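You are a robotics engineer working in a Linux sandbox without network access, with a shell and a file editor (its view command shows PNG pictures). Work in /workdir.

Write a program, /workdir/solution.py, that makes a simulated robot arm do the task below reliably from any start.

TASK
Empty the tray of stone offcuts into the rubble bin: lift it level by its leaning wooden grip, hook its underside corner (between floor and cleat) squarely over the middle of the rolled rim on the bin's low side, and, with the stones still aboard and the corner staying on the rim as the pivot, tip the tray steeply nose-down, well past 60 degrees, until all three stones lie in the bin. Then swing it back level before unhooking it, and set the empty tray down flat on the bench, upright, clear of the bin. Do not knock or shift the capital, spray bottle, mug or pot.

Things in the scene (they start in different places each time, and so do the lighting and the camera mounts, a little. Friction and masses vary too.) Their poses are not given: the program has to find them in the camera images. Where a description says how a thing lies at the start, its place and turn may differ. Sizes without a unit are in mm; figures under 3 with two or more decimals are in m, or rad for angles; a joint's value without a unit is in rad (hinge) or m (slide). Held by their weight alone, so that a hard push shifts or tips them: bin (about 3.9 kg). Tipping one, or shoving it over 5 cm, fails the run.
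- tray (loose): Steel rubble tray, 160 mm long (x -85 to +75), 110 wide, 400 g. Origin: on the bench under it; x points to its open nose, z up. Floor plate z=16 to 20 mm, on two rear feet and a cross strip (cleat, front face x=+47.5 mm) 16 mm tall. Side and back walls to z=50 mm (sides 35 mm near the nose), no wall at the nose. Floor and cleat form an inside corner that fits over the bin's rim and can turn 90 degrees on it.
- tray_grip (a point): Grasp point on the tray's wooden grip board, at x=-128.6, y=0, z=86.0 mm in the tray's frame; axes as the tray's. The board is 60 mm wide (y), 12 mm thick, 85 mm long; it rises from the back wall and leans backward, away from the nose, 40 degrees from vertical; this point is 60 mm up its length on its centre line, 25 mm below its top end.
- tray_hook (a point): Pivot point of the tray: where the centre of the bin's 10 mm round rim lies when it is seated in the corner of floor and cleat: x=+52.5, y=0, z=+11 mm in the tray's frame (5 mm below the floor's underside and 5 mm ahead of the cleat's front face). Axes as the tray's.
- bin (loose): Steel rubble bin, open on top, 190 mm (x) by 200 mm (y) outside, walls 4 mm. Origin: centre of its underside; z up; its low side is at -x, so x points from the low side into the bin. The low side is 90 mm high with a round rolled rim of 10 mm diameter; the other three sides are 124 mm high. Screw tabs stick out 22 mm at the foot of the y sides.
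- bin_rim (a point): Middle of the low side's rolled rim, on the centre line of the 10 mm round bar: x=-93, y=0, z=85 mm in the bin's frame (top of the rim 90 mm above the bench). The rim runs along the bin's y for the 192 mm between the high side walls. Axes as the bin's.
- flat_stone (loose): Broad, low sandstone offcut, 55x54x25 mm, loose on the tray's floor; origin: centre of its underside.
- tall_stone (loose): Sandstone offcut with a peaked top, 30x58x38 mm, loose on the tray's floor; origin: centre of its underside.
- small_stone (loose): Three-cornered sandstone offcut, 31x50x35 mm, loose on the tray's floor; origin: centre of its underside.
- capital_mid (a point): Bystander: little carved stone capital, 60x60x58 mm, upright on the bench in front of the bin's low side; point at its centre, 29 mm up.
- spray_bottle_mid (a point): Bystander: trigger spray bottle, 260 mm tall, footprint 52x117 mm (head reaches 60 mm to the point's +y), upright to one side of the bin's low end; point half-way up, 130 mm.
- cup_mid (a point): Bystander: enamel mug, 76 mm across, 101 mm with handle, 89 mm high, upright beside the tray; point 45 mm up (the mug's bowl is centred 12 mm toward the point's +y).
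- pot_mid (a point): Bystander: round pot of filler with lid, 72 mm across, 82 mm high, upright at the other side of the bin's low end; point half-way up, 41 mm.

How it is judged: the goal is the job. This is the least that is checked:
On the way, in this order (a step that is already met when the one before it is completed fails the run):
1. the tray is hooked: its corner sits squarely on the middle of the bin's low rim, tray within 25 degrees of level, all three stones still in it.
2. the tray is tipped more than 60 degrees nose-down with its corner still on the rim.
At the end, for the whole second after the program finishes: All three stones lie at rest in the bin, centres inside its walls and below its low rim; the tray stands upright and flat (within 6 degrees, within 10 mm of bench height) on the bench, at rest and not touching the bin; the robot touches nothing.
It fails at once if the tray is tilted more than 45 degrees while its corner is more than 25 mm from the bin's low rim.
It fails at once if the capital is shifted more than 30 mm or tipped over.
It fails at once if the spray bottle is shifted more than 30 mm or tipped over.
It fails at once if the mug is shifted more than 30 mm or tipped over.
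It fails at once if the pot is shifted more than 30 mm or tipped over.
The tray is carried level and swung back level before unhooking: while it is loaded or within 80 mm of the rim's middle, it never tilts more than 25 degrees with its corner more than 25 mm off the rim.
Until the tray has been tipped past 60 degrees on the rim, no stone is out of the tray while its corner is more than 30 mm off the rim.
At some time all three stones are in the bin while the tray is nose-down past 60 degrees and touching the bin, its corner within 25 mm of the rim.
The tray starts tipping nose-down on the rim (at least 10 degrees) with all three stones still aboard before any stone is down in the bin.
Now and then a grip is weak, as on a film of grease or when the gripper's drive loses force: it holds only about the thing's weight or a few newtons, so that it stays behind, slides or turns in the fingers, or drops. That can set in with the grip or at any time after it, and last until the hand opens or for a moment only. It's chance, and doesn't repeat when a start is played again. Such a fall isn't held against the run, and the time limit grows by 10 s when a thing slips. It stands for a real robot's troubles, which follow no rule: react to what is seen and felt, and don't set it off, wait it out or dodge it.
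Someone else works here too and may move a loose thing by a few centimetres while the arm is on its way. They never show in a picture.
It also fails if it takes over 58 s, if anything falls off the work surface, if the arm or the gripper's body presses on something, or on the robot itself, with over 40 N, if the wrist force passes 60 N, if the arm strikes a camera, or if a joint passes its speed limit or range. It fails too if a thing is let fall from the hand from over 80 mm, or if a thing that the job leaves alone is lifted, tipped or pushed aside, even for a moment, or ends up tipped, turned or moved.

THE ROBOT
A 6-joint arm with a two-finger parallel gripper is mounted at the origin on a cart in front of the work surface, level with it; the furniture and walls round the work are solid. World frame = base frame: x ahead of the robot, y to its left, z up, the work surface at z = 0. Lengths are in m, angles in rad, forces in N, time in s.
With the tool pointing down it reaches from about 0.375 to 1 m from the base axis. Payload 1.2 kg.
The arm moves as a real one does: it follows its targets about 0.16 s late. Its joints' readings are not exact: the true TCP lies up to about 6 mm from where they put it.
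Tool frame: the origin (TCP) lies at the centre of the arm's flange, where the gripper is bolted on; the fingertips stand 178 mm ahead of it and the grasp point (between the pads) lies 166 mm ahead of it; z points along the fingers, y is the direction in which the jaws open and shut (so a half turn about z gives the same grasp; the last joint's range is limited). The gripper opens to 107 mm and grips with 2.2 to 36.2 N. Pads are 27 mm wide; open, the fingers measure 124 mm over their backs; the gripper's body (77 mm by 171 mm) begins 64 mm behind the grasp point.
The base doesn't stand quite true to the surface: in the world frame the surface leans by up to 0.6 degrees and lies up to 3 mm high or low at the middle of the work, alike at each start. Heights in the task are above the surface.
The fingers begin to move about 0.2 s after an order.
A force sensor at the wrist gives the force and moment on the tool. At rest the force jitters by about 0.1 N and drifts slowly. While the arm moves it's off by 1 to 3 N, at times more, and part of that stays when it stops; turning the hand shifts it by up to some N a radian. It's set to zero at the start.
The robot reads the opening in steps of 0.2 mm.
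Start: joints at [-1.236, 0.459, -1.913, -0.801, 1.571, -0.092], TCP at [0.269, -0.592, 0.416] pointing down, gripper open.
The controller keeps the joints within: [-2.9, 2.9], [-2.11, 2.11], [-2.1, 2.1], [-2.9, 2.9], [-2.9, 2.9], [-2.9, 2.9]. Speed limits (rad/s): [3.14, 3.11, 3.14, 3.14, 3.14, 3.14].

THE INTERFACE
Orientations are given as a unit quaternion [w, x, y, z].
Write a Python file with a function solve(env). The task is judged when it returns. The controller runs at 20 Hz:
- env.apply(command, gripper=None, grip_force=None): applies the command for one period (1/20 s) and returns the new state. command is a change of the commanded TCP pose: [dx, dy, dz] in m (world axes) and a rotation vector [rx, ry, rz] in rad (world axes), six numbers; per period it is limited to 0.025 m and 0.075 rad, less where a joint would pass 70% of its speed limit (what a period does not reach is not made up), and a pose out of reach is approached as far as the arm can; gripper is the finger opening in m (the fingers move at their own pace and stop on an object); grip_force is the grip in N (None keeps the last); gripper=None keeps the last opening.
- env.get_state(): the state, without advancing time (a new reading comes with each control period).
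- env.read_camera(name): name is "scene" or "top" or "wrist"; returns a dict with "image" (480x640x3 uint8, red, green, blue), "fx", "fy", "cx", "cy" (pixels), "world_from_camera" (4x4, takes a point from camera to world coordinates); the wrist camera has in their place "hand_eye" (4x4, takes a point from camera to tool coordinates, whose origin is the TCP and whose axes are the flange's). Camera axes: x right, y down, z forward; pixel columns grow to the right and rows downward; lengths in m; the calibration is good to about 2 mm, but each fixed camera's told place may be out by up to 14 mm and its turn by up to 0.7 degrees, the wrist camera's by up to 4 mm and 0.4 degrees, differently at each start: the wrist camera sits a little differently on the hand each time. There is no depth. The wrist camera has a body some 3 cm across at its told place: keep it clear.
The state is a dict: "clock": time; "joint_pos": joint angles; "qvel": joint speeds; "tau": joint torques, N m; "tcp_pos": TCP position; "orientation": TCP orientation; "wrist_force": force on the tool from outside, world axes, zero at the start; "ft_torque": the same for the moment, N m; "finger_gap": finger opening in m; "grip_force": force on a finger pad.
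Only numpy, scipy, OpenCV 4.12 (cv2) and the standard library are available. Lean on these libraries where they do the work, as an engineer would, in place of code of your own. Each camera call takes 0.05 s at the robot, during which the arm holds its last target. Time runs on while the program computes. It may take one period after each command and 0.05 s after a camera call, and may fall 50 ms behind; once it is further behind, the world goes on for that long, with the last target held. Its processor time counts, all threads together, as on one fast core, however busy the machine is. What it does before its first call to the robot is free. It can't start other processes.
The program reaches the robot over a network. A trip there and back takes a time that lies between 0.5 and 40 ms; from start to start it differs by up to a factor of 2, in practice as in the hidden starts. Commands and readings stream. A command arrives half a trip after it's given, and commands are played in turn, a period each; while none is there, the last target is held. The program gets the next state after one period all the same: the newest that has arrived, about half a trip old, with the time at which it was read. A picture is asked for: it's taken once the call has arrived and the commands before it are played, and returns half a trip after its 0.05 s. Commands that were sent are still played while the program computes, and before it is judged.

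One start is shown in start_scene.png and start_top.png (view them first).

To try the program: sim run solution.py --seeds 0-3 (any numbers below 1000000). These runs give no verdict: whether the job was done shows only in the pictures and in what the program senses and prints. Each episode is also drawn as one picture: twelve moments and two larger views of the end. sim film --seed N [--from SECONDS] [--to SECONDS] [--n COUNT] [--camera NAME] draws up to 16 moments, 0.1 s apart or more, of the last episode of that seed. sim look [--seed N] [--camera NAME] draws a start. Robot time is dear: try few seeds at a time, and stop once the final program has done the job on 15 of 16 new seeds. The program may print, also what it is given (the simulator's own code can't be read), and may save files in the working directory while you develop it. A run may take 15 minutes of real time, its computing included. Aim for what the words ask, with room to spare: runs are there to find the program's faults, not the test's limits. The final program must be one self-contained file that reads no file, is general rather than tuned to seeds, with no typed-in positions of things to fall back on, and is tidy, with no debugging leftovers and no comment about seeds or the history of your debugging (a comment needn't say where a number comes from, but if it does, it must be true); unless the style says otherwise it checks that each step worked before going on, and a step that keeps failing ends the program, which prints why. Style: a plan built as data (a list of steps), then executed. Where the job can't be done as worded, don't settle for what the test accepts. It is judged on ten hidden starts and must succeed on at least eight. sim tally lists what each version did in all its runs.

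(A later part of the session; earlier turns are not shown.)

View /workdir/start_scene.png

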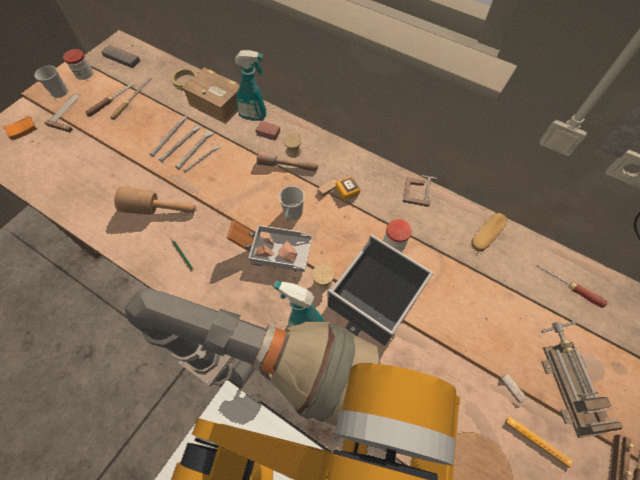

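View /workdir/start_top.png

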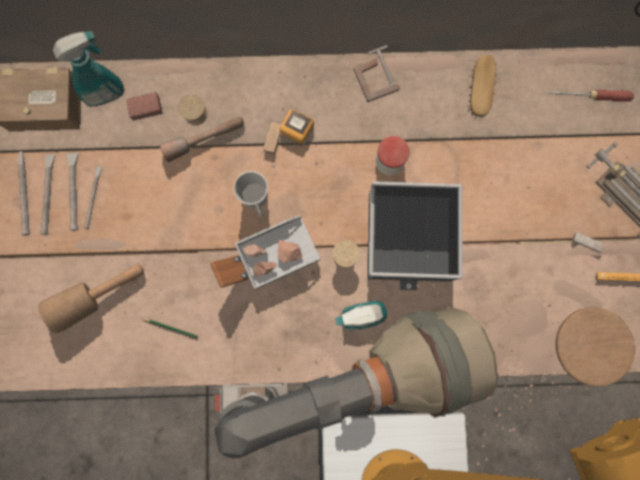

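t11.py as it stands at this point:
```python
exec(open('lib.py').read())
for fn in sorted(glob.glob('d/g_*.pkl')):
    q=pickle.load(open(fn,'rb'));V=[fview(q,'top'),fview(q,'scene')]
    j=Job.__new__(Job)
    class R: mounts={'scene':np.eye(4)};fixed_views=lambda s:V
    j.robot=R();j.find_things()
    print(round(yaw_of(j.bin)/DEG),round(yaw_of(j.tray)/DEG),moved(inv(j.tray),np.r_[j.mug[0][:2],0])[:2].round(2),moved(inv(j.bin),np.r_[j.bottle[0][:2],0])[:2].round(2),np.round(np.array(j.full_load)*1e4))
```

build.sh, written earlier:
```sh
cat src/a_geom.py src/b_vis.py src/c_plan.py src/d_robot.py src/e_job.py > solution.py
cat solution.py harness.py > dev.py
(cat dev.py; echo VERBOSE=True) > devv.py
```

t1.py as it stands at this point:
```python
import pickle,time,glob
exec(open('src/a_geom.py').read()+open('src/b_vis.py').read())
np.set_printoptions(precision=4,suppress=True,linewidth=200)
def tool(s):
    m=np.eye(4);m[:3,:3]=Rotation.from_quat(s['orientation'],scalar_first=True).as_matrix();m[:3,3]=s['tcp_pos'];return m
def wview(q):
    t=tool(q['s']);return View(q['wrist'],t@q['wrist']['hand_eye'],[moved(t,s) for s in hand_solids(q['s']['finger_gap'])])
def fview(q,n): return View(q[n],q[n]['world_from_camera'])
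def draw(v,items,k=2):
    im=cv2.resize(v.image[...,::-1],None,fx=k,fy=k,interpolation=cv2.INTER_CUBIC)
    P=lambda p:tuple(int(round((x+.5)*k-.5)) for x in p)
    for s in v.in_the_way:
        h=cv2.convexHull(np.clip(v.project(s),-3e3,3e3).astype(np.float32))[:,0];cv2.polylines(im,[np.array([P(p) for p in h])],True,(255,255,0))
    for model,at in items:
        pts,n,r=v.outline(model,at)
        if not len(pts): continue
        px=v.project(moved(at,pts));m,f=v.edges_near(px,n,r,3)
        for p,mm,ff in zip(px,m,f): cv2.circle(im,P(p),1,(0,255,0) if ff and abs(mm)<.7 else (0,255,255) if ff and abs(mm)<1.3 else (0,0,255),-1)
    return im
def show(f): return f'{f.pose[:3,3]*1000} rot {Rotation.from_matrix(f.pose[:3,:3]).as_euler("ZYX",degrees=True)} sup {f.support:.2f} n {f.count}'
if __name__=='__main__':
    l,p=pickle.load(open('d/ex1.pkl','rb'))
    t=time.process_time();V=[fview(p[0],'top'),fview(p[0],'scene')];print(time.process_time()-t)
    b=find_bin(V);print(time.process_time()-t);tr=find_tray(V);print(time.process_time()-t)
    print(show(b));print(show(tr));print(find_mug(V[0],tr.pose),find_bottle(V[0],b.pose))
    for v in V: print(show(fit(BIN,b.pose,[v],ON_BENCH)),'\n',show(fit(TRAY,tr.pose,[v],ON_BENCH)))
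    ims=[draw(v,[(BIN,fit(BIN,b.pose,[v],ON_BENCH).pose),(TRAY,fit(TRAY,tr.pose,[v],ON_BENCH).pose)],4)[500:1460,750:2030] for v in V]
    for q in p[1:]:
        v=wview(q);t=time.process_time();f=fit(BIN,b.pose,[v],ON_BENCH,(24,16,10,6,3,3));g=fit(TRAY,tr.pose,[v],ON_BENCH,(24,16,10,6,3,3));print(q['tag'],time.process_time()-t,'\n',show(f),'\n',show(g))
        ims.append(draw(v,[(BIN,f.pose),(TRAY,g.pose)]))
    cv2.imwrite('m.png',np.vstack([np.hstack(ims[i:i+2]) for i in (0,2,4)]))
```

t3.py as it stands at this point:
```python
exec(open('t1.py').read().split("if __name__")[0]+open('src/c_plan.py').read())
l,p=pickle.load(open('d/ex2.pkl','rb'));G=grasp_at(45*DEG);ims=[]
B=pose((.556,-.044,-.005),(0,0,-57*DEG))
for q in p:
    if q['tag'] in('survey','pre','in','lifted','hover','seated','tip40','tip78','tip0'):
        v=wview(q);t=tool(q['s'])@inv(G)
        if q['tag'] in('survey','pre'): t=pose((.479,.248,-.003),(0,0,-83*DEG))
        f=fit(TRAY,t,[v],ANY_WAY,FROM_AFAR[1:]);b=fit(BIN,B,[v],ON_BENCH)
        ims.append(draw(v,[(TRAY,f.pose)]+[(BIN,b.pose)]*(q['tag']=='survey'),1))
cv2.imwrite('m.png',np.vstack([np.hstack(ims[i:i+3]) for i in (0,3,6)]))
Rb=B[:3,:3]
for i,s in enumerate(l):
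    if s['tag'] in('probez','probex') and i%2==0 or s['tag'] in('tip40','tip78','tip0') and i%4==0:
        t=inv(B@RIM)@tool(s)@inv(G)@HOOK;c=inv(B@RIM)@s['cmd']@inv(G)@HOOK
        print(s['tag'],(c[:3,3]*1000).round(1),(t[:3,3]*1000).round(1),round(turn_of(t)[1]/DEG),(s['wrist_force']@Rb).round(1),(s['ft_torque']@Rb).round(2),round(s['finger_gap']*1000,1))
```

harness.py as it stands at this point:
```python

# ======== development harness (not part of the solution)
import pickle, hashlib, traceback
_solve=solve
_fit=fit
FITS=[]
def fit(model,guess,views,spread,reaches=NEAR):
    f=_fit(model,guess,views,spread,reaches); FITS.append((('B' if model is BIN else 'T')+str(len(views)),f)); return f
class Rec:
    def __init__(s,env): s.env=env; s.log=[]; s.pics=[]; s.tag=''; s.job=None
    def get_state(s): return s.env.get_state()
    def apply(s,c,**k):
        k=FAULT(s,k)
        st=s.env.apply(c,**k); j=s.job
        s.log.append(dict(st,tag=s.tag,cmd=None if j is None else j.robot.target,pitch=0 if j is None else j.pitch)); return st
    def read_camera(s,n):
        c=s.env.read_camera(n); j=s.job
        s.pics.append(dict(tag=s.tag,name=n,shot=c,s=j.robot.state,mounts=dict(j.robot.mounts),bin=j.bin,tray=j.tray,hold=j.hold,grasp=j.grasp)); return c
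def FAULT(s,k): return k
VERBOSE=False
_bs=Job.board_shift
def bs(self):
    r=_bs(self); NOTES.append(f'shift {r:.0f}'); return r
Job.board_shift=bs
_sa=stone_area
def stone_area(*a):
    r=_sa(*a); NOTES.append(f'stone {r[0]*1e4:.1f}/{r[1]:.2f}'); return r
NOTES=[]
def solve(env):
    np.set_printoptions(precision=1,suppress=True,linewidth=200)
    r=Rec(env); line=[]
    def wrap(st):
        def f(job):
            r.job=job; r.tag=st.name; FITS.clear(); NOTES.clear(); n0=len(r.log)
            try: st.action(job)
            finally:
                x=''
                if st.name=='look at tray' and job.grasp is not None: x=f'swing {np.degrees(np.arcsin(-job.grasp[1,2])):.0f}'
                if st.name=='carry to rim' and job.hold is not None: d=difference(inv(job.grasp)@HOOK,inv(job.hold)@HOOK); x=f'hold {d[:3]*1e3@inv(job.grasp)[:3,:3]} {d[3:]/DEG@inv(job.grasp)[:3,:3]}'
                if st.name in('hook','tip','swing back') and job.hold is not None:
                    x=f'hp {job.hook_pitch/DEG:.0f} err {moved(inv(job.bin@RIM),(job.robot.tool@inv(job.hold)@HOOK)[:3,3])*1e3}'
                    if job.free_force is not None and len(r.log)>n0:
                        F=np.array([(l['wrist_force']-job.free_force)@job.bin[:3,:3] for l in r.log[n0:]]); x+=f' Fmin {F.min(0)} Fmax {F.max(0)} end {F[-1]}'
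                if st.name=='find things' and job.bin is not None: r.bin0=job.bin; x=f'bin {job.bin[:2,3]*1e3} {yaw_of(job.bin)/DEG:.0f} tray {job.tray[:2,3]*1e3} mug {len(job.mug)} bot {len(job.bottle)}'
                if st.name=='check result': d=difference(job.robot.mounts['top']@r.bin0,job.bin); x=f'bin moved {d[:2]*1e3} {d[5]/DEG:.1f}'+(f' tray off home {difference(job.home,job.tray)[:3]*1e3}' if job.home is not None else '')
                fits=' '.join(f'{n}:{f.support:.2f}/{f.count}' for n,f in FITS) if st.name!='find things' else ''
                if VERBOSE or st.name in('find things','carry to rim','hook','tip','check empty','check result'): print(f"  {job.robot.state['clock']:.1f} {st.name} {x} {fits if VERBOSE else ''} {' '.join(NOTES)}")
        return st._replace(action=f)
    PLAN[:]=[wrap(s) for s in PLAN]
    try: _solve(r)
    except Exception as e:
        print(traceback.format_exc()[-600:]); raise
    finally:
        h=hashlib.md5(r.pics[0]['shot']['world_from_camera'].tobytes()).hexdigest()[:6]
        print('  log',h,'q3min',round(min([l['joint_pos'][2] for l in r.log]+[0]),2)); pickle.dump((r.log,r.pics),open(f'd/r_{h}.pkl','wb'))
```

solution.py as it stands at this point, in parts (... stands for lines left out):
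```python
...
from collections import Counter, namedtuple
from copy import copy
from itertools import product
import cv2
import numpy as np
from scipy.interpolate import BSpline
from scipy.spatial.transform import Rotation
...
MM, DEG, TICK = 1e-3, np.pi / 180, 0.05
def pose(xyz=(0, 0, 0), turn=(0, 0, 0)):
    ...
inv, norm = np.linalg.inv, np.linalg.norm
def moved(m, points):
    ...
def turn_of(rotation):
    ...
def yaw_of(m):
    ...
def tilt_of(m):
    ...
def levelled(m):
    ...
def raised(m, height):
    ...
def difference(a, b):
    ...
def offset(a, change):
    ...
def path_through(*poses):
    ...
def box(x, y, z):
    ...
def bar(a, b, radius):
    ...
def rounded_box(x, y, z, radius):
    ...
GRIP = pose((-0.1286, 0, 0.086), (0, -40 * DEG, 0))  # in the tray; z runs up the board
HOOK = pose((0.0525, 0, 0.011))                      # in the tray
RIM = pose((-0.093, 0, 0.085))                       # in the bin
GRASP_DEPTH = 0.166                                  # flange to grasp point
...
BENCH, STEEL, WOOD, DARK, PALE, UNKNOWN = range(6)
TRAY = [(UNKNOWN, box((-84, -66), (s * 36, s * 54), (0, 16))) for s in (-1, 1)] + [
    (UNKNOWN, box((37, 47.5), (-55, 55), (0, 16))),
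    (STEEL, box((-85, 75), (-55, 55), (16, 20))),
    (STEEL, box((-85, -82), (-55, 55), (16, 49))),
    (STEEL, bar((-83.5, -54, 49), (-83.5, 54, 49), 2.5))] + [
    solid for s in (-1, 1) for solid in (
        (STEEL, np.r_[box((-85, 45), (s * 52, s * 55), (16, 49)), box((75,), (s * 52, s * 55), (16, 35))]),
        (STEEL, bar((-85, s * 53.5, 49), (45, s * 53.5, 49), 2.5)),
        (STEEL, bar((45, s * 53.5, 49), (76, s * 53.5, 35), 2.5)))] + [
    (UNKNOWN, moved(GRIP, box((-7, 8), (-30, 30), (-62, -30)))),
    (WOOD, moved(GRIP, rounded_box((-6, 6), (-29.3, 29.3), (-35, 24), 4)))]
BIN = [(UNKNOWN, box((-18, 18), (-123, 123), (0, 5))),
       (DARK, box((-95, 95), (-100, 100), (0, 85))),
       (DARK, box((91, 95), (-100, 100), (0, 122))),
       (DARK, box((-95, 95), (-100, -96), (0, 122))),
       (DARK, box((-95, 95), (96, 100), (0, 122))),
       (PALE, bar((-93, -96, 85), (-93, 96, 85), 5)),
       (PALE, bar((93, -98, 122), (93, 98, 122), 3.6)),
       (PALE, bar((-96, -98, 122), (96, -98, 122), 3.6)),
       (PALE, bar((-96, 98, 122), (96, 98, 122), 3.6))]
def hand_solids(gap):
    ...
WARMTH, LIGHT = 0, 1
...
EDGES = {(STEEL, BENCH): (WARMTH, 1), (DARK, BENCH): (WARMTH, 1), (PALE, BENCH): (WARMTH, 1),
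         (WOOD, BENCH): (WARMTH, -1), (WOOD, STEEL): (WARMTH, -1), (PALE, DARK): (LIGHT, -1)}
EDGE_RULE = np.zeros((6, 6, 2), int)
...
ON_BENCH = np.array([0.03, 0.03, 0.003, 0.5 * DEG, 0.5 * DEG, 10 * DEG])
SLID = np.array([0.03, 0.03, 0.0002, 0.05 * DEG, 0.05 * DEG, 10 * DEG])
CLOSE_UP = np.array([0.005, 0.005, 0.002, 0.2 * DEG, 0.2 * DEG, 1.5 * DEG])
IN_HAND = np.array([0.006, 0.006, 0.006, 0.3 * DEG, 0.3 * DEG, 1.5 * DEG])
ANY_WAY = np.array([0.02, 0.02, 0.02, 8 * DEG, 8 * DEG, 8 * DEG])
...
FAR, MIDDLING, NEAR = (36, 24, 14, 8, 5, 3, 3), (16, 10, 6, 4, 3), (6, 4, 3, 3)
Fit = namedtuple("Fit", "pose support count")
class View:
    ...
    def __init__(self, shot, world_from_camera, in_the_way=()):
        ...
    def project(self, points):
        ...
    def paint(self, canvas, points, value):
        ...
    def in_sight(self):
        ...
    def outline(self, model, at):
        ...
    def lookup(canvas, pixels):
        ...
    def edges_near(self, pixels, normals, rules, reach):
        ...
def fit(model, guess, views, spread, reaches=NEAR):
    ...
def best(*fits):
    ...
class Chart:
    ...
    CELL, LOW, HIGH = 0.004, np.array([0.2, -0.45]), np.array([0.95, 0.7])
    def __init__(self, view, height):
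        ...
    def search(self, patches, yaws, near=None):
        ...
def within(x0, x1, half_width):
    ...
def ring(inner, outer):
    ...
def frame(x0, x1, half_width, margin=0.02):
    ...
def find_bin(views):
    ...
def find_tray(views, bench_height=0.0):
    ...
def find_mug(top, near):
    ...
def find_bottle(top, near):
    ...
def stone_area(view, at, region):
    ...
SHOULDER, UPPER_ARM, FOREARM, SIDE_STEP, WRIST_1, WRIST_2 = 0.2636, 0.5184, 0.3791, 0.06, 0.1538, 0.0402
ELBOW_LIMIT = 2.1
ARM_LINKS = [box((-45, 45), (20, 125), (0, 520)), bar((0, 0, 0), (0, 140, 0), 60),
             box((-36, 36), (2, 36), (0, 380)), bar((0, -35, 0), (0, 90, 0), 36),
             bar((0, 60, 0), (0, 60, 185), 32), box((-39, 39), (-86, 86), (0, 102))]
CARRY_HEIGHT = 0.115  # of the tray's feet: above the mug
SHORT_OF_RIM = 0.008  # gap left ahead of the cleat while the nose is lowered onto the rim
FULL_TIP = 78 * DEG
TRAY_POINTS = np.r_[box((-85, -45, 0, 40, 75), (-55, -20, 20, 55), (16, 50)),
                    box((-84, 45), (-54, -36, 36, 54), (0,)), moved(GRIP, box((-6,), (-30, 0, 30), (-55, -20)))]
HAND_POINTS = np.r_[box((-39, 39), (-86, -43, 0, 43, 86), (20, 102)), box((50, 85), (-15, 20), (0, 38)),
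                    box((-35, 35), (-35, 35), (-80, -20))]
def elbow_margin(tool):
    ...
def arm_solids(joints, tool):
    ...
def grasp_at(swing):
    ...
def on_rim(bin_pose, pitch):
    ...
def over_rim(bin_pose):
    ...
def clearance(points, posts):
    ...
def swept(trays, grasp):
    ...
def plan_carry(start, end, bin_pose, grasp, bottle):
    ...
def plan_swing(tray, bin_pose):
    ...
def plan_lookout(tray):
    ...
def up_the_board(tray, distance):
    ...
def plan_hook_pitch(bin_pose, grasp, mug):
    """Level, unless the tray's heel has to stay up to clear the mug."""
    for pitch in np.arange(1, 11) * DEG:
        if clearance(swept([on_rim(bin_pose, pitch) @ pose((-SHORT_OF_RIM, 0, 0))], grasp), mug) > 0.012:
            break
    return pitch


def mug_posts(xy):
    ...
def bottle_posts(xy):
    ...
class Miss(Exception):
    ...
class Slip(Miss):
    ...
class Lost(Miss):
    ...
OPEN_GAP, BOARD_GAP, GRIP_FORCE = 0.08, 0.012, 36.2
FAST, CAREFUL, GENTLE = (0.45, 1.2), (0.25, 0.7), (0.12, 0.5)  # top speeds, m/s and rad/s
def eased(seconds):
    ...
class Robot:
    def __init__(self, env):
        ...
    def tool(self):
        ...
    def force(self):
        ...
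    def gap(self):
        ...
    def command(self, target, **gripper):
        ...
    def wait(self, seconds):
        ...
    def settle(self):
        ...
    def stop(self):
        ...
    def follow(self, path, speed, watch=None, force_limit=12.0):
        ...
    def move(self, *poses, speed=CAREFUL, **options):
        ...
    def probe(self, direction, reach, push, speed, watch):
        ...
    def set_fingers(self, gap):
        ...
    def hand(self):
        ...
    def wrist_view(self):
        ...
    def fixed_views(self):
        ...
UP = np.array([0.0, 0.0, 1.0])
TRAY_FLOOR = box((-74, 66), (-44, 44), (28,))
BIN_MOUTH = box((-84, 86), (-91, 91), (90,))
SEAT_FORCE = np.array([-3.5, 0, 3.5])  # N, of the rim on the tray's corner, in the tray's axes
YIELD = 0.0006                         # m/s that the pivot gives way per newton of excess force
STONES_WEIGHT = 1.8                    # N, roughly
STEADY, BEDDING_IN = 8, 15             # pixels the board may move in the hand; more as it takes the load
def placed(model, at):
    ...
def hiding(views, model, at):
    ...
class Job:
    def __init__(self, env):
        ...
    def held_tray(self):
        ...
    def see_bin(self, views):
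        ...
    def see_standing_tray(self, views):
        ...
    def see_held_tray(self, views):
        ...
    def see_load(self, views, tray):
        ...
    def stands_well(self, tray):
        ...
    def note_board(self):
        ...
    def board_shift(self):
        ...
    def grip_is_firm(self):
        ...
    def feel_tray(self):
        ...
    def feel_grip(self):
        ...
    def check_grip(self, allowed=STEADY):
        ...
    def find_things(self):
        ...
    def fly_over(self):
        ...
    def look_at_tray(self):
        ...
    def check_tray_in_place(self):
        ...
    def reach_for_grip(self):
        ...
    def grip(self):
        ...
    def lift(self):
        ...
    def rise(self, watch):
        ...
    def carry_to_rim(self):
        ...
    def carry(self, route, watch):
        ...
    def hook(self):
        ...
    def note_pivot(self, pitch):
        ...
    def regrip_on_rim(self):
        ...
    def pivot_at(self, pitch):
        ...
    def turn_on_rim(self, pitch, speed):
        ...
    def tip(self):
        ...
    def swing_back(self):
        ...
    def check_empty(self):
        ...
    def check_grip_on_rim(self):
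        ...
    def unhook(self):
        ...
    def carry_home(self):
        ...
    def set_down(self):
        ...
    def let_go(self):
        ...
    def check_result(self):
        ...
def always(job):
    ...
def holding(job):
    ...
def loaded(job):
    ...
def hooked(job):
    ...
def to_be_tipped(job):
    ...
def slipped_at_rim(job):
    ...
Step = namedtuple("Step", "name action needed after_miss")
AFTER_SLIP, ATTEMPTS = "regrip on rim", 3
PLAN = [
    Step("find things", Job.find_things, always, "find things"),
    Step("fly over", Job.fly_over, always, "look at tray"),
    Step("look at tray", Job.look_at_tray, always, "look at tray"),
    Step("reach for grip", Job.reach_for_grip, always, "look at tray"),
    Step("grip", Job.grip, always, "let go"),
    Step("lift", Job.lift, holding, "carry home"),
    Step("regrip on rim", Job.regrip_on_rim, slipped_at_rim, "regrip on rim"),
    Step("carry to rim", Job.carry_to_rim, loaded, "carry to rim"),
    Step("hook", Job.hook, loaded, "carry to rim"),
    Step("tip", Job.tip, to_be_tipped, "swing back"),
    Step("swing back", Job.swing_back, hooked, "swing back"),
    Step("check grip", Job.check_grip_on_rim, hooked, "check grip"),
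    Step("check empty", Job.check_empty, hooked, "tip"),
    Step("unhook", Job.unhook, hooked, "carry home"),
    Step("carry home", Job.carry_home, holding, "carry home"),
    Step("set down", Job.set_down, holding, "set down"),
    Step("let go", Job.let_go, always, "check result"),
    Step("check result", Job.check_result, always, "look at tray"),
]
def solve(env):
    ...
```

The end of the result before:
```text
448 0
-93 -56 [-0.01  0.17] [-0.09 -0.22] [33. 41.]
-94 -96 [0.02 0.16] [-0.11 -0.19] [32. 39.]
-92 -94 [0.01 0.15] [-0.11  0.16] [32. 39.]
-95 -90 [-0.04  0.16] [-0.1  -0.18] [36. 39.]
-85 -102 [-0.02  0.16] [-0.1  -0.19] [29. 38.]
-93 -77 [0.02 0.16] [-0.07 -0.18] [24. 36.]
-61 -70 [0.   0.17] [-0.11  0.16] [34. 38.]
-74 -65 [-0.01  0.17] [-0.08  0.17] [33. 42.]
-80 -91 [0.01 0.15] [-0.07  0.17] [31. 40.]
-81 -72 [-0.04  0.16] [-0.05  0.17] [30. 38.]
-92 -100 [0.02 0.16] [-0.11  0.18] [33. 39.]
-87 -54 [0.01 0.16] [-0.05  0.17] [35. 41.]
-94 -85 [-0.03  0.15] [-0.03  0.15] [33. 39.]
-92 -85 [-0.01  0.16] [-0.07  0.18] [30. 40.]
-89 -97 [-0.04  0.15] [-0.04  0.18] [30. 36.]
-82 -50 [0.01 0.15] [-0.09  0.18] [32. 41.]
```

```bash
cd /workdir; sed -n 1,470p solution.py; awk 'length>120' solution.py | wc -l; wc -l solution.py
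```

```text
"""Empty a tray of stones into a bin by tipping it on the bin's low rim.

The tray and the bin are found by fitting their outlines to the camera images, the
tray is seated on the rim by feel, and the job itself is the list PLAN at the end.
"""
from collections import Counter, namedtuple
from copy import copy
from itertools import product

import cv2
import numpy as np
from scipy.interpolate import BSpline
from scipy.spatial.transform import Rotation

cv2.setNumThreads(1)
MM, DEG, TICK = 1e-3, np.pi / 180, 0.05


# ---------------------------------------------------------------- geometry

def pose(xyz=(0, 0, 0), turn=(0, 0, 0)):
    """4x4 transform from a translation and a rotation vector."""
    m = np.eye(4)
    m[:3, :3] = cv2.Rodrigues(np.array(turn, float))[0]
    m[:3, 3] = xyz
    return m


inv, norm = np.linalg.inv, np.linalg.norm


def moved(m, points):
    return points @ m[:3, :3].T + m[:3, 3]


def turn_of(rotation):
    return Rotation.from_matrix(rotation[:3, :3]).as_rotvec()


def yaw_of(m):
    return np.arctan2(m[1, 0], m[0, 0])


def tilt_of(m):
    return np.arccos(np.clip(m[2, 2], -1, 1))


def levelled(m):
    return pose(m[:3, 3], (0, 0, yaw_of(m)))


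def raised(m, height):
    return pose((0, 0, height)) @ m


def difference(a, b):
    """Shift and rotation vector, in world axes, that take pose a to pose b."""
    return np.r_[b[:3, 3] - a[:3, 3], turn_of(b[:3, :3] @ a[:3, :3].T)]


def offset(a, change):
    m = pose(a[:3, 3] + change[:3], change[3:])
    m[:3, :3] = m[:3, :3] @ a[:3, :3]
    return m


def path_through(*poses):
    """Smooth path s in [0, 1] -> pose, with the given poses as its Bezier control points."""
    n = len(poses)
    spline = BSpline([0] * n + [1] * n, [difference(poses[0], p) for p in poses], n - 1)
    return lambda s: offset(poses[0], spline(s))


# ---------------------------------------------------------------- shapes (given in mm)

def box(x, y, z):
    return np.array(list(product(x, y, z)), float) * MM


def bar(a, b, radius):
    """Round bar from a to b."""
    a, b = np.array(a, float), np.array(b, float)
    _, u, v = np.linalg.svd([b - a])[2]
    t = np.arange(12)[:, None] * np.pi / 6
    ring = radius * (np.cos(t) * u + np.sin(t) * v)
    return np.r_[a + ring, b + ring] * MM


def rounded_box(x, y, z, radius):
    core = box(*[(lo + radius, hi - radius) for lo, hi in (x, y, z)])
    ball = np.array([d for d in product((-1, 0, 1), repeat=3) if any(d)], float)
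    return (core[:, None] + radius * MM * ball / norm(ball, axis=1)[:, None]).reshape(-1, 3)


GRIP = pose((-0.1286, 0, 0.086), (0, -40 * DEG, 0))  # in the tray; z runs up the board
HOOK = pose((0.0525, 0, 0.011))                      # in the tray
RIM = pose((-0.093, 0, 0.085))                       # in the bin
GRASP_DEPTH = 0.166                                  # flange to grasp point

# A model is a list of convex solids with their material, in drawing order.
BENCH, STEEL, WOOD, DARK, PALE, UNKNOWN = range(6)
TRAY = [(UNKNOWN, box((-84, -66), (s * 36, s * 54), (0, 16))) for s in (-1, 1)] + [
    (UNKNOWN, box((37, 47.5), (-55, 55), (0, 16))),
    (STEEL, box((-85, 75), (-55, 55), (16, 20))),
    (STEEL, box((-85, -82), (-55, 55), (16, 49))),
    (STEEL, bar((-83.5, -54, 49), (-83.5, 54, 49), 2.5))] + [
    solid for s in (-1, 1) for solid in (
        (STEEL, np.r_[box((-85, 45), (s * 52, s * 55), (16, 49)), box((75,), (s * 52, s * 55), (16, 35))]),
        (STEEL, bar((-85, s * 53.5, 49), (45, s * 53.5, 49), 2.5)),
        (STEEL, bar((45, s * 53.5, 49), (76, s * 53.5, 35), 2.5)))] + [
    (UNKNOWN, moved(GRIP, box((-7, 8), (-30, 30), (-62, -30)))),
    (WOOD, moved(GRIP, rounded_box((-6, 6), (-29.3, 29.3), (-35, 24), 4)))]
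BIN = [(UNKNOWN, box((-18, 18), (-123, 123), (0, 5))),
       (DARK, box((-95, 95), (-100, 100), (0, 85))),
       (DARK, box((91, 95), (-100, 100), (0, 122))),
       (DARK, box((-95, 95), (-100, -96), (0, 122))),
       (DARK, box((-95, 95), (96, 100), (0, 122))),
       (PALE, bar((-93, -96, 85), (-93, 96, 85), 5)),
       (PALE, bar((93, -98, 122), (93, 98, 122), 3.6)),
       (PALE, bar((-96, -98, 122), (96, -98, 122), 3.6)),
       (PALE, bar((-96, 98, 122), (96, 98, 122), 3.6))]


def hand_solids(gap):
    """The gripper's body and fingers in the tool frame."""
    half = gap / MM / 2
    fingers = [np.r_[box((-15, 15), (s * (half - 1), s * (half + 10)), (180,)),
                     box((-16, 16), (s * (half - 1), s * (half + 24)), (100,))] for s in (-1, 1)]
    return [box((-39, 12), (-86, 86), (90, 104))] + fingers


# ---------------------------------------------------------------- vision

WARMTH, LIGHT = 0, 1
# (material inside, material outside): image channel, and the sign of its step going outward.
EDGES = {(STEEL, BENCH): (WARMTH, 1), (DARK, BENCH): (WARMTH, 1), (PALE, BENCH): (WARMTH, 1),
         (WOOD, BENCH): (WARMTH, -1), (WOOD, STEEL): (WARMTH, -1), (PALE, DARK): (LIGHT, -1)}
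EDGE_RULE = np.zeros((6, 6, 2), int)
for materials, rule in EDGES.items():
    EDGE_RULE[materials] = rule

# Expected error of a first guess (shift, turn; the thing's own axes).
ON_BENCH = np.array([0.03, 0.03, 0.003, 0.5 * DEG, 0.5 * DEG, 10 * DEG])
SLID = np.array([0.03, 0.03, 0.0002, 0.05 * DEG, 0.05 * DEG, 10 * DEG])
CLOSE_UP = np.array([0.005, 0.005, 0.002, 0.2 * DEG, 0.2 * DEG, 1.5 * DEG])
IN_HAND = np.array([0.006, 0.006, 0.006, 0.3 * DEG, 0.3 * DEG, 1.5 * DEG])
ANY_WAY = np.array([0.02, 0.02, 0.02, 8 * DEG, 8 * DEG, 8 * DEG])

# How far edges are sought in each round of a fit, in pixels.
FAR, MIDDLING, NEAR = (36, 24, 14, 8, 5, 3, 3), (16, 10, 6, 4, 3), (6, 4, 3, 3)

Fit = namedtuple("Fit", "pose support count")


class View:
    """One picture with its camera. Warmth, log(red / blue), is nearly free of shadows:
    low on steel, middling on the bench and the stones, high on the wooden grip."""

    def __init__(self, shot, world_from_camera, in_the_way=()):
        self.image = shot["image"]
        self.focal = np.array([shot["fx"], shot["fy"]])
        self.centre = np.array([shot["cx"], shot["cy"]])
        self.from_world = inv(world_from_camera)
        self.in_the_way = list(in_the_way)
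        red, green, blue = cv2.split(cv2.GaussianBlur(self.image.astype(np.float32), (5, 5), 0.8) + 10)
        self.warmth = cv2.log(red / blue)
        self.light = cv2.sqrt(green) / 10

    def project(self, points):
        p = moved(self.from_world, points)
        return p[:, :2] / np.maximum(p[:, 2:], 0.01) * self.focal + self.centre

    def paint(self, canvas, points, value):
        """Fills the outline of a convex solid; returns the indices of the outline's corners."""
        pixels = np.clip(self.project(points), -2e4, 2e4).astype(np.float32)
        hull = cv2.convexHull(pixels, returnPoints=False).ravel()
        cv2.fillConvexPoly(canvas, np.round(pixels[hull] * 16).astype(np.int32), int(value), shift=4)
        return hull

    def in_sight(self):
        """1 where nothing is known to be in the way, else 0."""
        mask = np.ones(self.warmth.shape, np.uint8)
        for solid in self.in_the_way:
            self.paint(mask, solid, 0)
        return mask

    def outline(self, model, at):
        """Points on the model's visible outline, their normals in the image and edge rules."""
        canvas = np.zeros(self.warmth.shape, np.uint8)
        starts, ends, materials = [], [], []
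        for material, solid in model:
            hull = self.paint(canvas, moved(at, solid), material)
            starts.append(solid[hull])
            ends.append(solid[np.roll(hull, -1)])
            materials.append(np.full(len(hull), material))
        canvas[self.in_sight() == 0] = UNKNOWN
        starts, ends, materials = map(np.concatenate, (starts, ends, materials))
        along = self.project(moved(at, ends)) - self.project(moved(at, starts))
        counts = np.minimum(np.round(norm(along, axis=1) / 4), 80).astype(int)
        edge = np.repeat(np.arange(len(counts)), counts)
        share = (np.arange(len(edge)) - np.repeat(np.cumsum(counts) - counts, counts) + 0.5) / counts[edge]
        points = starts[edge] + share[:, None] * (ends - starts)[edge]
        normals = along[edge, ::-1] * (1, -1) / norm(along[edge], axis=1)[:, None]
        pixels = self.project(moved(at, points))
        inside, outside, beyond = (self.lookup(canvas, pixels + d * normals) for d in (-1, 1.6, 3))
        rules = EDGE_RULE[materials[edge], outside]
        keep = (inside == materials[edge]) & (beyond == outside) & (rules[:, 1] != 0)
        return points[keep], normals[keep], rules[keep]

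    @staticmethod
    def lookup(canvas, pixels):
        u, v = np.round(pixels).astype(int).T
        rows, columns = canvas.shape
        seen = (u >= 2) & (u < columns - 2) & (v >= 2) & (v < rows - 2)
        return np.where(seen, canvas[v % rows, u % columns], UNKNOWN)

    def edges_near(self, pixels, normals, rules, reach):
        """Distance along each normal to the best edge of the right kind, and whether there is one."""
        steps = np.arange(-reach - 2, reach + 3)
        grid = (pixels[:, None] + steps[:, None] * normals[:, None]).astype(np.float32)
        warmth, light = (cv2.remap(c, grid, None, cv2.INTER_LINEAR, borderMode=cv2.BORDER_REPLICATE)
                         for c in (self.warmth, self.light))
        profile = np.where(rules[:, :1] == WARMTH, warmth, light) * rules[:, 1:]
        slope = profile[:, 2:] - profile[:, :-2]
        before, here, after = slope[:, :-2], slope[:, 1:-1], slope[:, 2:]
        steps = steps[2:-2]
        merit = np.minimum(here, 0.2) * ((here >= before) & (here > after) & (here > 0.06))
        merit = merit * (1 - 0.5 * np.abs(steps) / reach)
        best = np.arange(len(pixels)), merit.argmax(axis=1)
        bend = np.minimum(before[best] - 2 * here[best] + after[best], -1e-6)
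        return steps[best[1]] + np.clip((before[best] - after[best]) / (2 * bend), -1, 1), merit[best] > 0


def fit(model, guess, views, spread, reaches=NEAR):
    """Robust least-squares fit of a model's outline to the pictures, starting from a guess.
    Support is the share of the visible outline that ends up on an edge."""
    change, support, count = np.zeros(6), 0.0, 0
    place = lambda c: guess @ pose(c[:3], c[3:])
    for reach in reaches:
        rows, misses, count = [], [], 0
        at, nudged = place(change), [place(change + 1e-5 * e) for e in np.eye(6)]
        for view in views:
            points, normals, rules = view.outline(model, at)
            if not len(points):
                continue
            pixels = view.project(moved(at, points))
            miss, found = view.edges_near(pixels, normals, rules, reach)
            rates = [((view.project(moved(m, points)) - pixels) * normals).sum(axis=1) / 1e-5 for m in nudged]
            rows.append(np.transpose(rates)[found])
            misses.append(miss[found])
            count += len(points)
        if count < 20:
            return Fit(guess, 0.0, count)
        rows, misses, step = np.concatenate(rows), np.concatenate(misses), np.zeros(6)
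        for scale in (reach, reach / 2, reach / 3, reach / 4):
            weights = 0.1 / (1 + ((misses - rows @ step) / scale) ** 2) ** 2
            step = np.linalg.solve((rows.T * weights) @ rows + np.diag(spread ** -2),
                                   (rows.T * weights) @ misses - change / spread ** 2)
        change += step
        support = np.sum(np.abs(misses - rows @ step) < 1.5) / count
    return Fit(place(change), support, count)


def best(*fits):
    return max(fits, key=lambda f: f.support)


class Chart:
    """The top picture redrawn as a plan of the work area at a given height."""
    CELL, LOW, HIGH = 0.004, np.array([0.2, -0.45]), np.array([0.95, 0.7])

    def __init__(self, view, height):
        cells = np.mgrid[tuple(slice(a, b, self.CELL) for a, b in zip(self.LOW, self.HIGH))]
        points = np.c_[cells.reshape(2, -1).T, np.full(cells[0].size, height)]
        grid = view.project(points).reshape(*cells[0].shape, 2).astype(np.float32)
        warmth, light = (cv2.remap(c, grid, None, cv2.INTER_LINEAR) for c in (view.warmth, view.light))
        red, green, _ = np.float32(cv2.split(cv2.remap(view.image, grid, None, cv2.INTER_LINEAR)))
        warmth, light = warmth - np.median(warmth), light / np.median(light)
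        grey = np.clip(-warmth / 0.3, 0, 1)
        self.layers = {"grey": grey, "dark": grey * np.clip((0.9 - light) / 0.15, 0, 1),
                       "wood": np.clip(warmth / 0.4 - 0.3, 0, 1), "teal": np.clip((green - red) / (green + 10) * 5 - 0.7, 0, 1)}
        self.layers["steel"] = grey - self.layers["dark"] - self.layers["teal"]
        in_sight = cv2.remap(view.in_sight(), grid, None, cv2.INTER_NEAREST)
        self.layers = {name: layer * in_sight for name, layer in self.layers.items()}

    def search(self, patches, yaws, near=None):
        """Best places, best first, for patches (layer, weight, test on x and y), one per yaw.
        near = (point, radius) narrows the search."""
        side = np.arange(-40, 41) * self.CELL
        x, y = np.meshgrid(side, side, indexing="ij")
        found = []
        for yaw in yaws:
            c, s = np.cos(yaw), np.sin(yaw)
            kernels = {}
            for layer, weight, test in patches:
                mask = test(c * x + s * y, c * y - s * x)
                kernels[layer] = kernels.get(layer, 0) + np.float32(weight / mask.sum() * mask)
            score = sum(cv2.filter2D(self.layers[layer], -1, kernel, borderType=cv2.BORDER_CONSTANT)
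                        for layer, kernel in kernels.items())
            if near is not None:
                cells = np.indices(score.shape).transpose(1, 2, 0) * self.CELL + self.LOW
                score[norm(cells - near[0][:2], axis=2) > near[1]] = -1
            cell = np.unravel_index(score.argmax(), score.shape)
            found.append((score[cell], pose((*(self.LOW + np.array(cell) * self.CELL), 0), (0, 0, yaw))))
        return sorted(found, key=lambda item: -item[0])


def within(x0, x1, half_width):
    return lambda x, y: (x > x0) & (x < x1) & (np.abs(y) < half_width)


def ring(inner, outer):
    return lambda x, y: (np.hypot(x, y) >= inner) & (np.hypot(x, y) < outer)


def frame(x0, x1, half_width, margin=0.02):
    inner, outer = within(x0, x1, half_width), within(x0 - margin, x1 + margin, half_width + margin)
    return lambda x, y: outer(x, y) & ~inner(x, y)


def find_bin(views):
    """Finds the dark square from the top, then tries each of its sides as the low one.
    Returns the best side's fit in each view."""
    patches = [("dark", 1, within(-0.09, 0.09, 0.09)), ("dark", -1, frame(-0.1, 0.1, 0.1))]
    square = Chart(views[0], 0.11).search(patches, np.arange(0, 90, 7.5) * DEG)[0][1]
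    sides = [[fit(BIN, square @ pose(turn=(0, 0, side * np.pi / 2)), [view], ON_BENCH, MIDDLING)
              for view in views] for side in range(4)]
    return max(sides, key=lambda fits: sum(f.support for f in fits))


def find_tray(views, bench_height=0.0):
    """Finds a steel rectangle with wood at one end from the top; fits the best few to all the views."""
    patches = [("steel", 1, within(-0.085, 0.075, 0.055)), ("steel", -0.7, frame(-0.088, 0.078, 0.058)),
               ("wood", 0.7, within(-0.145, -0.1, 0.028))]
    places = Chart(views[0], 0.045).search(patches, np.arange(0, 360, 12) * DEG)
    return best(*(fit(TRAY, raised(place, bench_height), views, ON_BENCH, MIDDLING[1:]) for _, place in places[:4]))


def find_mug(top, near):
    patches = [("grey", 1, ring(0, 0.036)), ("teal", -2, ring(0, 0.05)), ("grey", -1, ring(0.046, 0.06))]
    score, place = Chart(top, 0.07).search(patches, [0], near)[0]
    return place[:2, 3] if score > 0.4 else None


def find_bottle(top, near):
    score, place = Chart(top, 0.08).search([("teal", 1, ring(0, 0.045))], [0], near)[0]
    return place[:2, 3] if score > 0.03 else None


def stone_area(view, at, region):
    """Stone-coloured area (m^2) seen on a horizontal rectangle of a steel thing, and the share
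    of the rectangle that is in sight."""
    mask = np.zeros(view.warmth.shape, np.uint8)
    view.paint(mask, moved(at, region), 1)
    whole = max(int(mask.sum()), 1)
    warmth = view.warmth[(mask & view.in_sight()) > 0]
    if not len(warmth):
        return 0.0, 0.0
    stone = (warmth - np.percentile(warmth, 15) > 0.25) & (warmth < 1.0)
    return stone.sum() / whole * np.prod(np.ptp(region[:, :2], axis=0)), len(warmth) / whole


# ---------------------------------------------------------------- reach and clearance

# Link lengths, fitted to the robot's joint and TCP readings.
SHOULDER, UPPER_ARM, FOREARM, SIDE_STEP, WRIST_1, WRIST_2 = 0.2636, 0.5184, 0.3791, 0.06, 0.1538, 0.0402
ELBOW_LIMIT = 2.1
ARM_LINKS = [box((-45, 45), (20, 125), (0, 520)), bar((0, 0, 0), (0, 140, 0), 60),
             box((-36, 36), (2, 36), (0, 380)), bar((0, -35, 0), (0, 90, 0), 36),
             bar((0, 60, 0), (0, 60, 185), 32), box((-39, 39), (-86, 86), (0, 102))]

CARRY_HEIGHT = 0.115  # of the tray's feet: above the mug
SHORT_OF_RIM = 0.008  # gap left ahead of the cleat while the nose is lowered onto the rim
FULL_TIP = 78 * DEG

TRAY_POINTS = np.r_[box((-85, -45, 0, 40, 75), (-55, -20, 20, 55), (16, 50)),
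                    box((-84, 45), (-54, -36, 36, 54), (0,)), moved(GRIP, box((-6,), (-30, 0, 30), (-55, -20)))]
HAND_POINTS = np.r_[box((-39, 39), (-86, -43, 0, 43, 86), (20, 102)), box((50, 85), (-15, 20), (0, 38)),
                    box((-35, 35), (-35, 35), (-80, -20))]


def elbow_margin(tool):
    """Angle left before the elbow folds to its limit, the one this job comes near."""
    wrist = tool[:3, 3] - WRIST_2 * tool[:3, 2]
    base = np.arctan2(wrist[1], wrist[0]) - np.arcsin(SIDE_STEP / norm(wrist[:2]))
    plane = np.array([[np.cos(base), np.sin(base), 0], [0, 0, 1]])
    out, up = plane @ tool[:3, 2]
    span = plane @ wrist - WRIST_1 * np.array([-up, out]) / np.hypot(out, up) - (0, SHOULDER)
    cosine = (span @ span - UPPER_ARM ** 2 - FOREARM ** 2) / (2 * UPPER_ARM * FOREARM)
    return ELBOW_LIMIT - np.arccos(np.clip(cosine, -1, 1))


def arm_solids(joints, tool):
    """Generous stand-ins for the arm's links, to tell what they hide from the fixed cameras."""
    base = pose((0, 0, SHOULDER), (0, 0, joints[0]))
    upper = base @ pose(turn=(0, joints[1], 0))
    fore = upper @ pose((0, 0, UPPER_ARM), (0, -joints[2], 0))
    wrist = fore @ pose((0, 0, FOREARM), (0, joints[3], 0))
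    return [moved(link, solid) for link, solid in zip((upper, fore, fore, wrist, wrist, tool), ARM_LINKS)]


def grasp_at(swing):
    """Tool pose in the tray's frame, jaws on the board's flat faces. The hand is swung sideways
    in the board's plane, away from the base: that unfolds the elbow enough to reach the rim."""
    down_the_board = np.array([[0, 1, 0, 0], [1, 0, 0, 0], [0, 0, -1, 0], [0, 0, 0, 1]])
    return GRIP @ down_the_board @ pose(turn=(0, -swing, 0)) @ pose((0, 0, 0.005 - GRASP_DEPTH))


def on_rim(bin_pose, pitch):
    """Tray pose with its corner on the rim."""
    return levelled(bin_pose @ RIM) @ pose(turn=(0, pitch, 0)) @ inv(HOOK)


def over_rim(bin_pose):
    seated = on_rim(bin_pose, 0)
    return raised(seated, CARRY_HEIGHT + 0.011 - RIM[2, 3]) @ pose((-SHORT_OF_RIM, 0, 0))


def clearance(points, posts):
    """Least distance from the points to upright cylinders (x, y, radius, height)."""
    posts = np.reshape(posts, (-1, 4))
    aside = norm(points[:, None, :2] - posts[:, :2], axis=2) - posts[:, 2]
    above = points[:, 2:] - posts[:, 3]
    gaps = np.where((aside > 0) & (above > 0), np.hypot(aside, above), np.maximum(aside, above))
    return gaps.min(initial=1.0)


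def swept(trays, grasp):
    body = np.r_[TRAY_POINTS, moved(grasp, HAND_POINTS)]
    return np.concatenate([moved(tray, body) for tray in trays])


def plan_carry(start, end, bin_pose, grasp, bottle):
    """Control poses of a level path from start to end, round the bottle and the bin's walls."""
    posts = bottle + [(*moved(bin_pose, np.array([-0.092, y, 0]))[:2], 0.008, 0.128) for y in (-0.098, 0.098)]
    third, two_thirds = (offset(start, share * difference(start, end)) for share in (1 / 3, 2 / 3))
    best = None
    for back, run_in in product((0, 0.07, 0.14), (None, 0.06, 0.13, 0.2)):
        route = [start, pose(-back * end[:3, 0]) @ third,
                 two_thirds if run_in is None else end @ pose((-run_in, 0, 0)), end]
        trays = list(map(path_through(*route), np.linspace(0.1, 0.95, 10)))
        margin = min(elbow_margin(tray @ grasp) for tray in trays)
        length = norm(np.diff([tray[:3, 3] for tray in route], axis=0), axis=1).sum()
        merit = min(clearance(swept(trays, grasp), posts), 0.045) + 0.5 * min(margin, 0.04) - 0.02 * length
        if best is None or merit > best[0]:
            best = merit, route
    return best[1]


def plan_swing(tray, bin_pose):
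    """The least sideways swing of the hand that keeps the elbow off its limit throughout."""
    trays = [tray, over_rim(bin_pose)] + [on_rim(bin_pose, p) for p in np.linspace(0, FULL_TIP, 7)]
    for swing in np.arange(20, 71, 2.5) * DEG:
        wanted = np.interp(swing, (35 * DEG, 55 * DEG), (0.15, 0.05))
        if min(elbow_margin(t @ grasp_at(swing)) for t in trays) > wanted:
            return swing
    return None


def plan_lookout(tray):
    """Tool pose from which the wrist camera sees the whole tray, with the elbow comfortably bent."""
    behind = grasp_at(15 * DEG) @ pose((0, 0, -0.2))
    options = {turn: tray @ pose(turn=(0, 0, turn)) @ behind for turn in np.arange(-20, 41, 10) * DEG}
    return options[min(options, key=lambda turn: abs(elbow_margin(options[turn]) - 0.65) + 0.5 * abs(turn))]


def up_the_board(tray, distance):
    return pose((tray @ GRIP)[:3, 2] * distance) @ tray


1
1069 solution.py
```

```bash
cd /workdir; python3 - <<'E'
def rep(a,b):
    global s
    assert a in s,a
    s=s.replace(a,b)
s=open('src/b_vis.py').read()
rep('"pose support count"','"pose support"');rep("Fit(guess, 0.0, count)","Fit(guess, 0.0)");rep("Fit(place(change), support, count)","Fit(place(change), support)")
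rep("    change, support, count = np.zeros(6), 0.0, 0\n    place = lambda c: guess @ pose(c[:3], c[3:])\n","    def place(change):\n        return guess @ pose(change[:3], change[3:])\n\n    change, support = np.zeros(6), 0.0\n")
a=s.index("        best = np.arange(len(pixels))");b=s.index("def fit(")
s=s[:a]+s[a:b].replace("best","peak")+s[b:]
a=s.index('        self.layers = {"grey"');b=s.index("    def search")
s=s[:a]+'''        dark = grey * np.clip((0.9 - light) / 0.15, 0, 1)
        teal = np.clip((green - red) / (green + 10) * 5 - 0.7, 0, 1)
        wood = np.clip(warmth / 0.4 - 0.3, 0, 1)
        layers = {"grey": grey, "dark": dark, "teal": teal, "wood": wood, "steel": grey - dark - teal}
        in_sight = cv2.remap(view.in_sight(), grid, None, cv2.INTER_NEAREST)
        self.layers = {name: layer * in_sight for name, layer in layers.items()}

'''+s[b:]
open('src/b_vis.py','w').write(s)
s=open('src/c_plan.py').read()
a=s.index("    best = None\n");b=s.index("def plan_swing")
s=s[:a]+'''    routes = [[start, pose(-back * end[:3, 0]) @ third, run_in, end] for back in (0, 0.07, 0.14)
              for run_in in (two_thirds, *(end @ pose((-d, 0, 0)) for d in (0.06, 0.13, 0.2)))]

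    def merit(route):
        trays = list(map(path_through(*route), np.linspace(0.1, 0.95, 10)))
        margin = min(elbow_margin(tray @ grasp) for tray in trays)
        length = norm(np.diff([tray[:3, 3] for tray in route], axis=0), axis=1).sum()
        return min(clearance(swept(trays, grasp), posts), 0.045) + 0.5 * min(margin, 0.04) - 0.02 * length

    return max(routes, key=merit)


'''+s[b:]
rep("np.arange(1, 11) * DEG","np.arange(1, 13) * DEG")
rep("CARRY_HEIGHT + 0.011 - RIM[2, 3]","CARRY_HEIGHT + HOOK[2, 3] - RIM[2, 3]")
open('src/c_plan.py','w').write(s)
for f in('harness.py','t1.py'):
    s=open(f).read();s=s.replace("/{f.count}","").replace(" n {f.count}","");open(f,'w').write(s)
E
sh build.sh; python3 t11.py | head -2; md5sum solution.py; sim run solution.py --seeds 100-107 | grep -v -e printed
```

```text
-93 -56 [-0.01  0.17] [-0.09 -0.22] [33. 41.]
-94 -96 [0.02 0.16] [-0.11 -0.19] [32. 39.]
aa7250f188fe66ab29d4a403d3cf0bd3  solution.py
seed 100: ran (37.68 s, 0.35 s of it while the program computed)
  peaks (forces smoothed over 0.04 s; joint_speed as a share of its limit): {'wrist_N': 7.83, 'joint_speed': 0.29}
    done: the stones are in the bin and the empty tray stands on the bench
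seed 101: ran (35.91 s, 0.36 s of it while the program computed)
  peaks (forces smoothed over 0.04 s; joint_speed as a share of its limit): {'wrist_N': 8.54, 'joint_speed': 0.27}
    done: the stones are in the bin and the empty tray stands on the bench
seed 102: ran (34.77 s, 0.37 s of it while the program computed)
  peaks (forces smoothed over 0.04 s; joint_speed as a share of its limit): {'wrist_N': 9.05, 'joint_speed': 0.27}
    done: the stones are in the bin and the empty tray stands on the bench
seed 103: ran (36.83 s, 0.35 s of it while the program computed)
  peaks (forces smoothed over 0.04 s; joint_speed as a share of its limit): {'wrist_N': 8.04, 'joint_speed': 0.3}
    done: the stones are in the bin and the empty tray stands on the bench
seed 104: ran (37.08 s, 0.35 s of it while the program computed)
  peaks (forces smoothed over 0.04 s; joint_speed as a share of its limit): {'wrist_N': 8.47, 'joint_speed': 0.28}
    done: the stones are in the bin and the empty tray stands on the bench
seed 105: ran (34.28 s, 0.33 s of it while the program computed)
  peaks (forces smoothed over 0.04 s; joint_speed as a share of its limit): {'wrist_N': 8.05, 'joint_speed': 0.28}
    done: the stones are in the bin and the empty tray stands on the bench
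seed 106: ran (35.42 s, 0.36 s of it while the program computed)
  peaks (forces smoothed over 0.04 s; joint_speed as a share of its limit): {'wrist_N': 7.68, 'joint_speed': 0.28}
    done: the stones are in the bin and the empty tray stands on the bench
seed 107: ran (36.52 s, 0.32 s of it while the program computed)
  peaks (forces smoothed over 0.04 s; joint_speed as a share of its limit): {'wrist_N': 7.68, 'joint_speed': 0.26}
    done: the stones are in the bin and the empty tray stands on the bench
seed 100 drawn, picture: /workdir/pics/film_44_100.png
seed 101 drawn, picture: /workdir/pics/film_44_101.png
seed 102 drawn, picture: /workdir/pics/film_44_102.png
seed 103 drawn, picture: /workdir/pics/film_44_103.png
seed 104 drawn, picture: /workdir/pics/film_44_104.png
seed 105 drawn, picture: /workdir/pics/film_44_105.png
seed 106 drawn, picture: /workdir/pics/film_44_106.png
seed 107 drawn, picture: /workdir/pics/film_44_107.png
8 run
```

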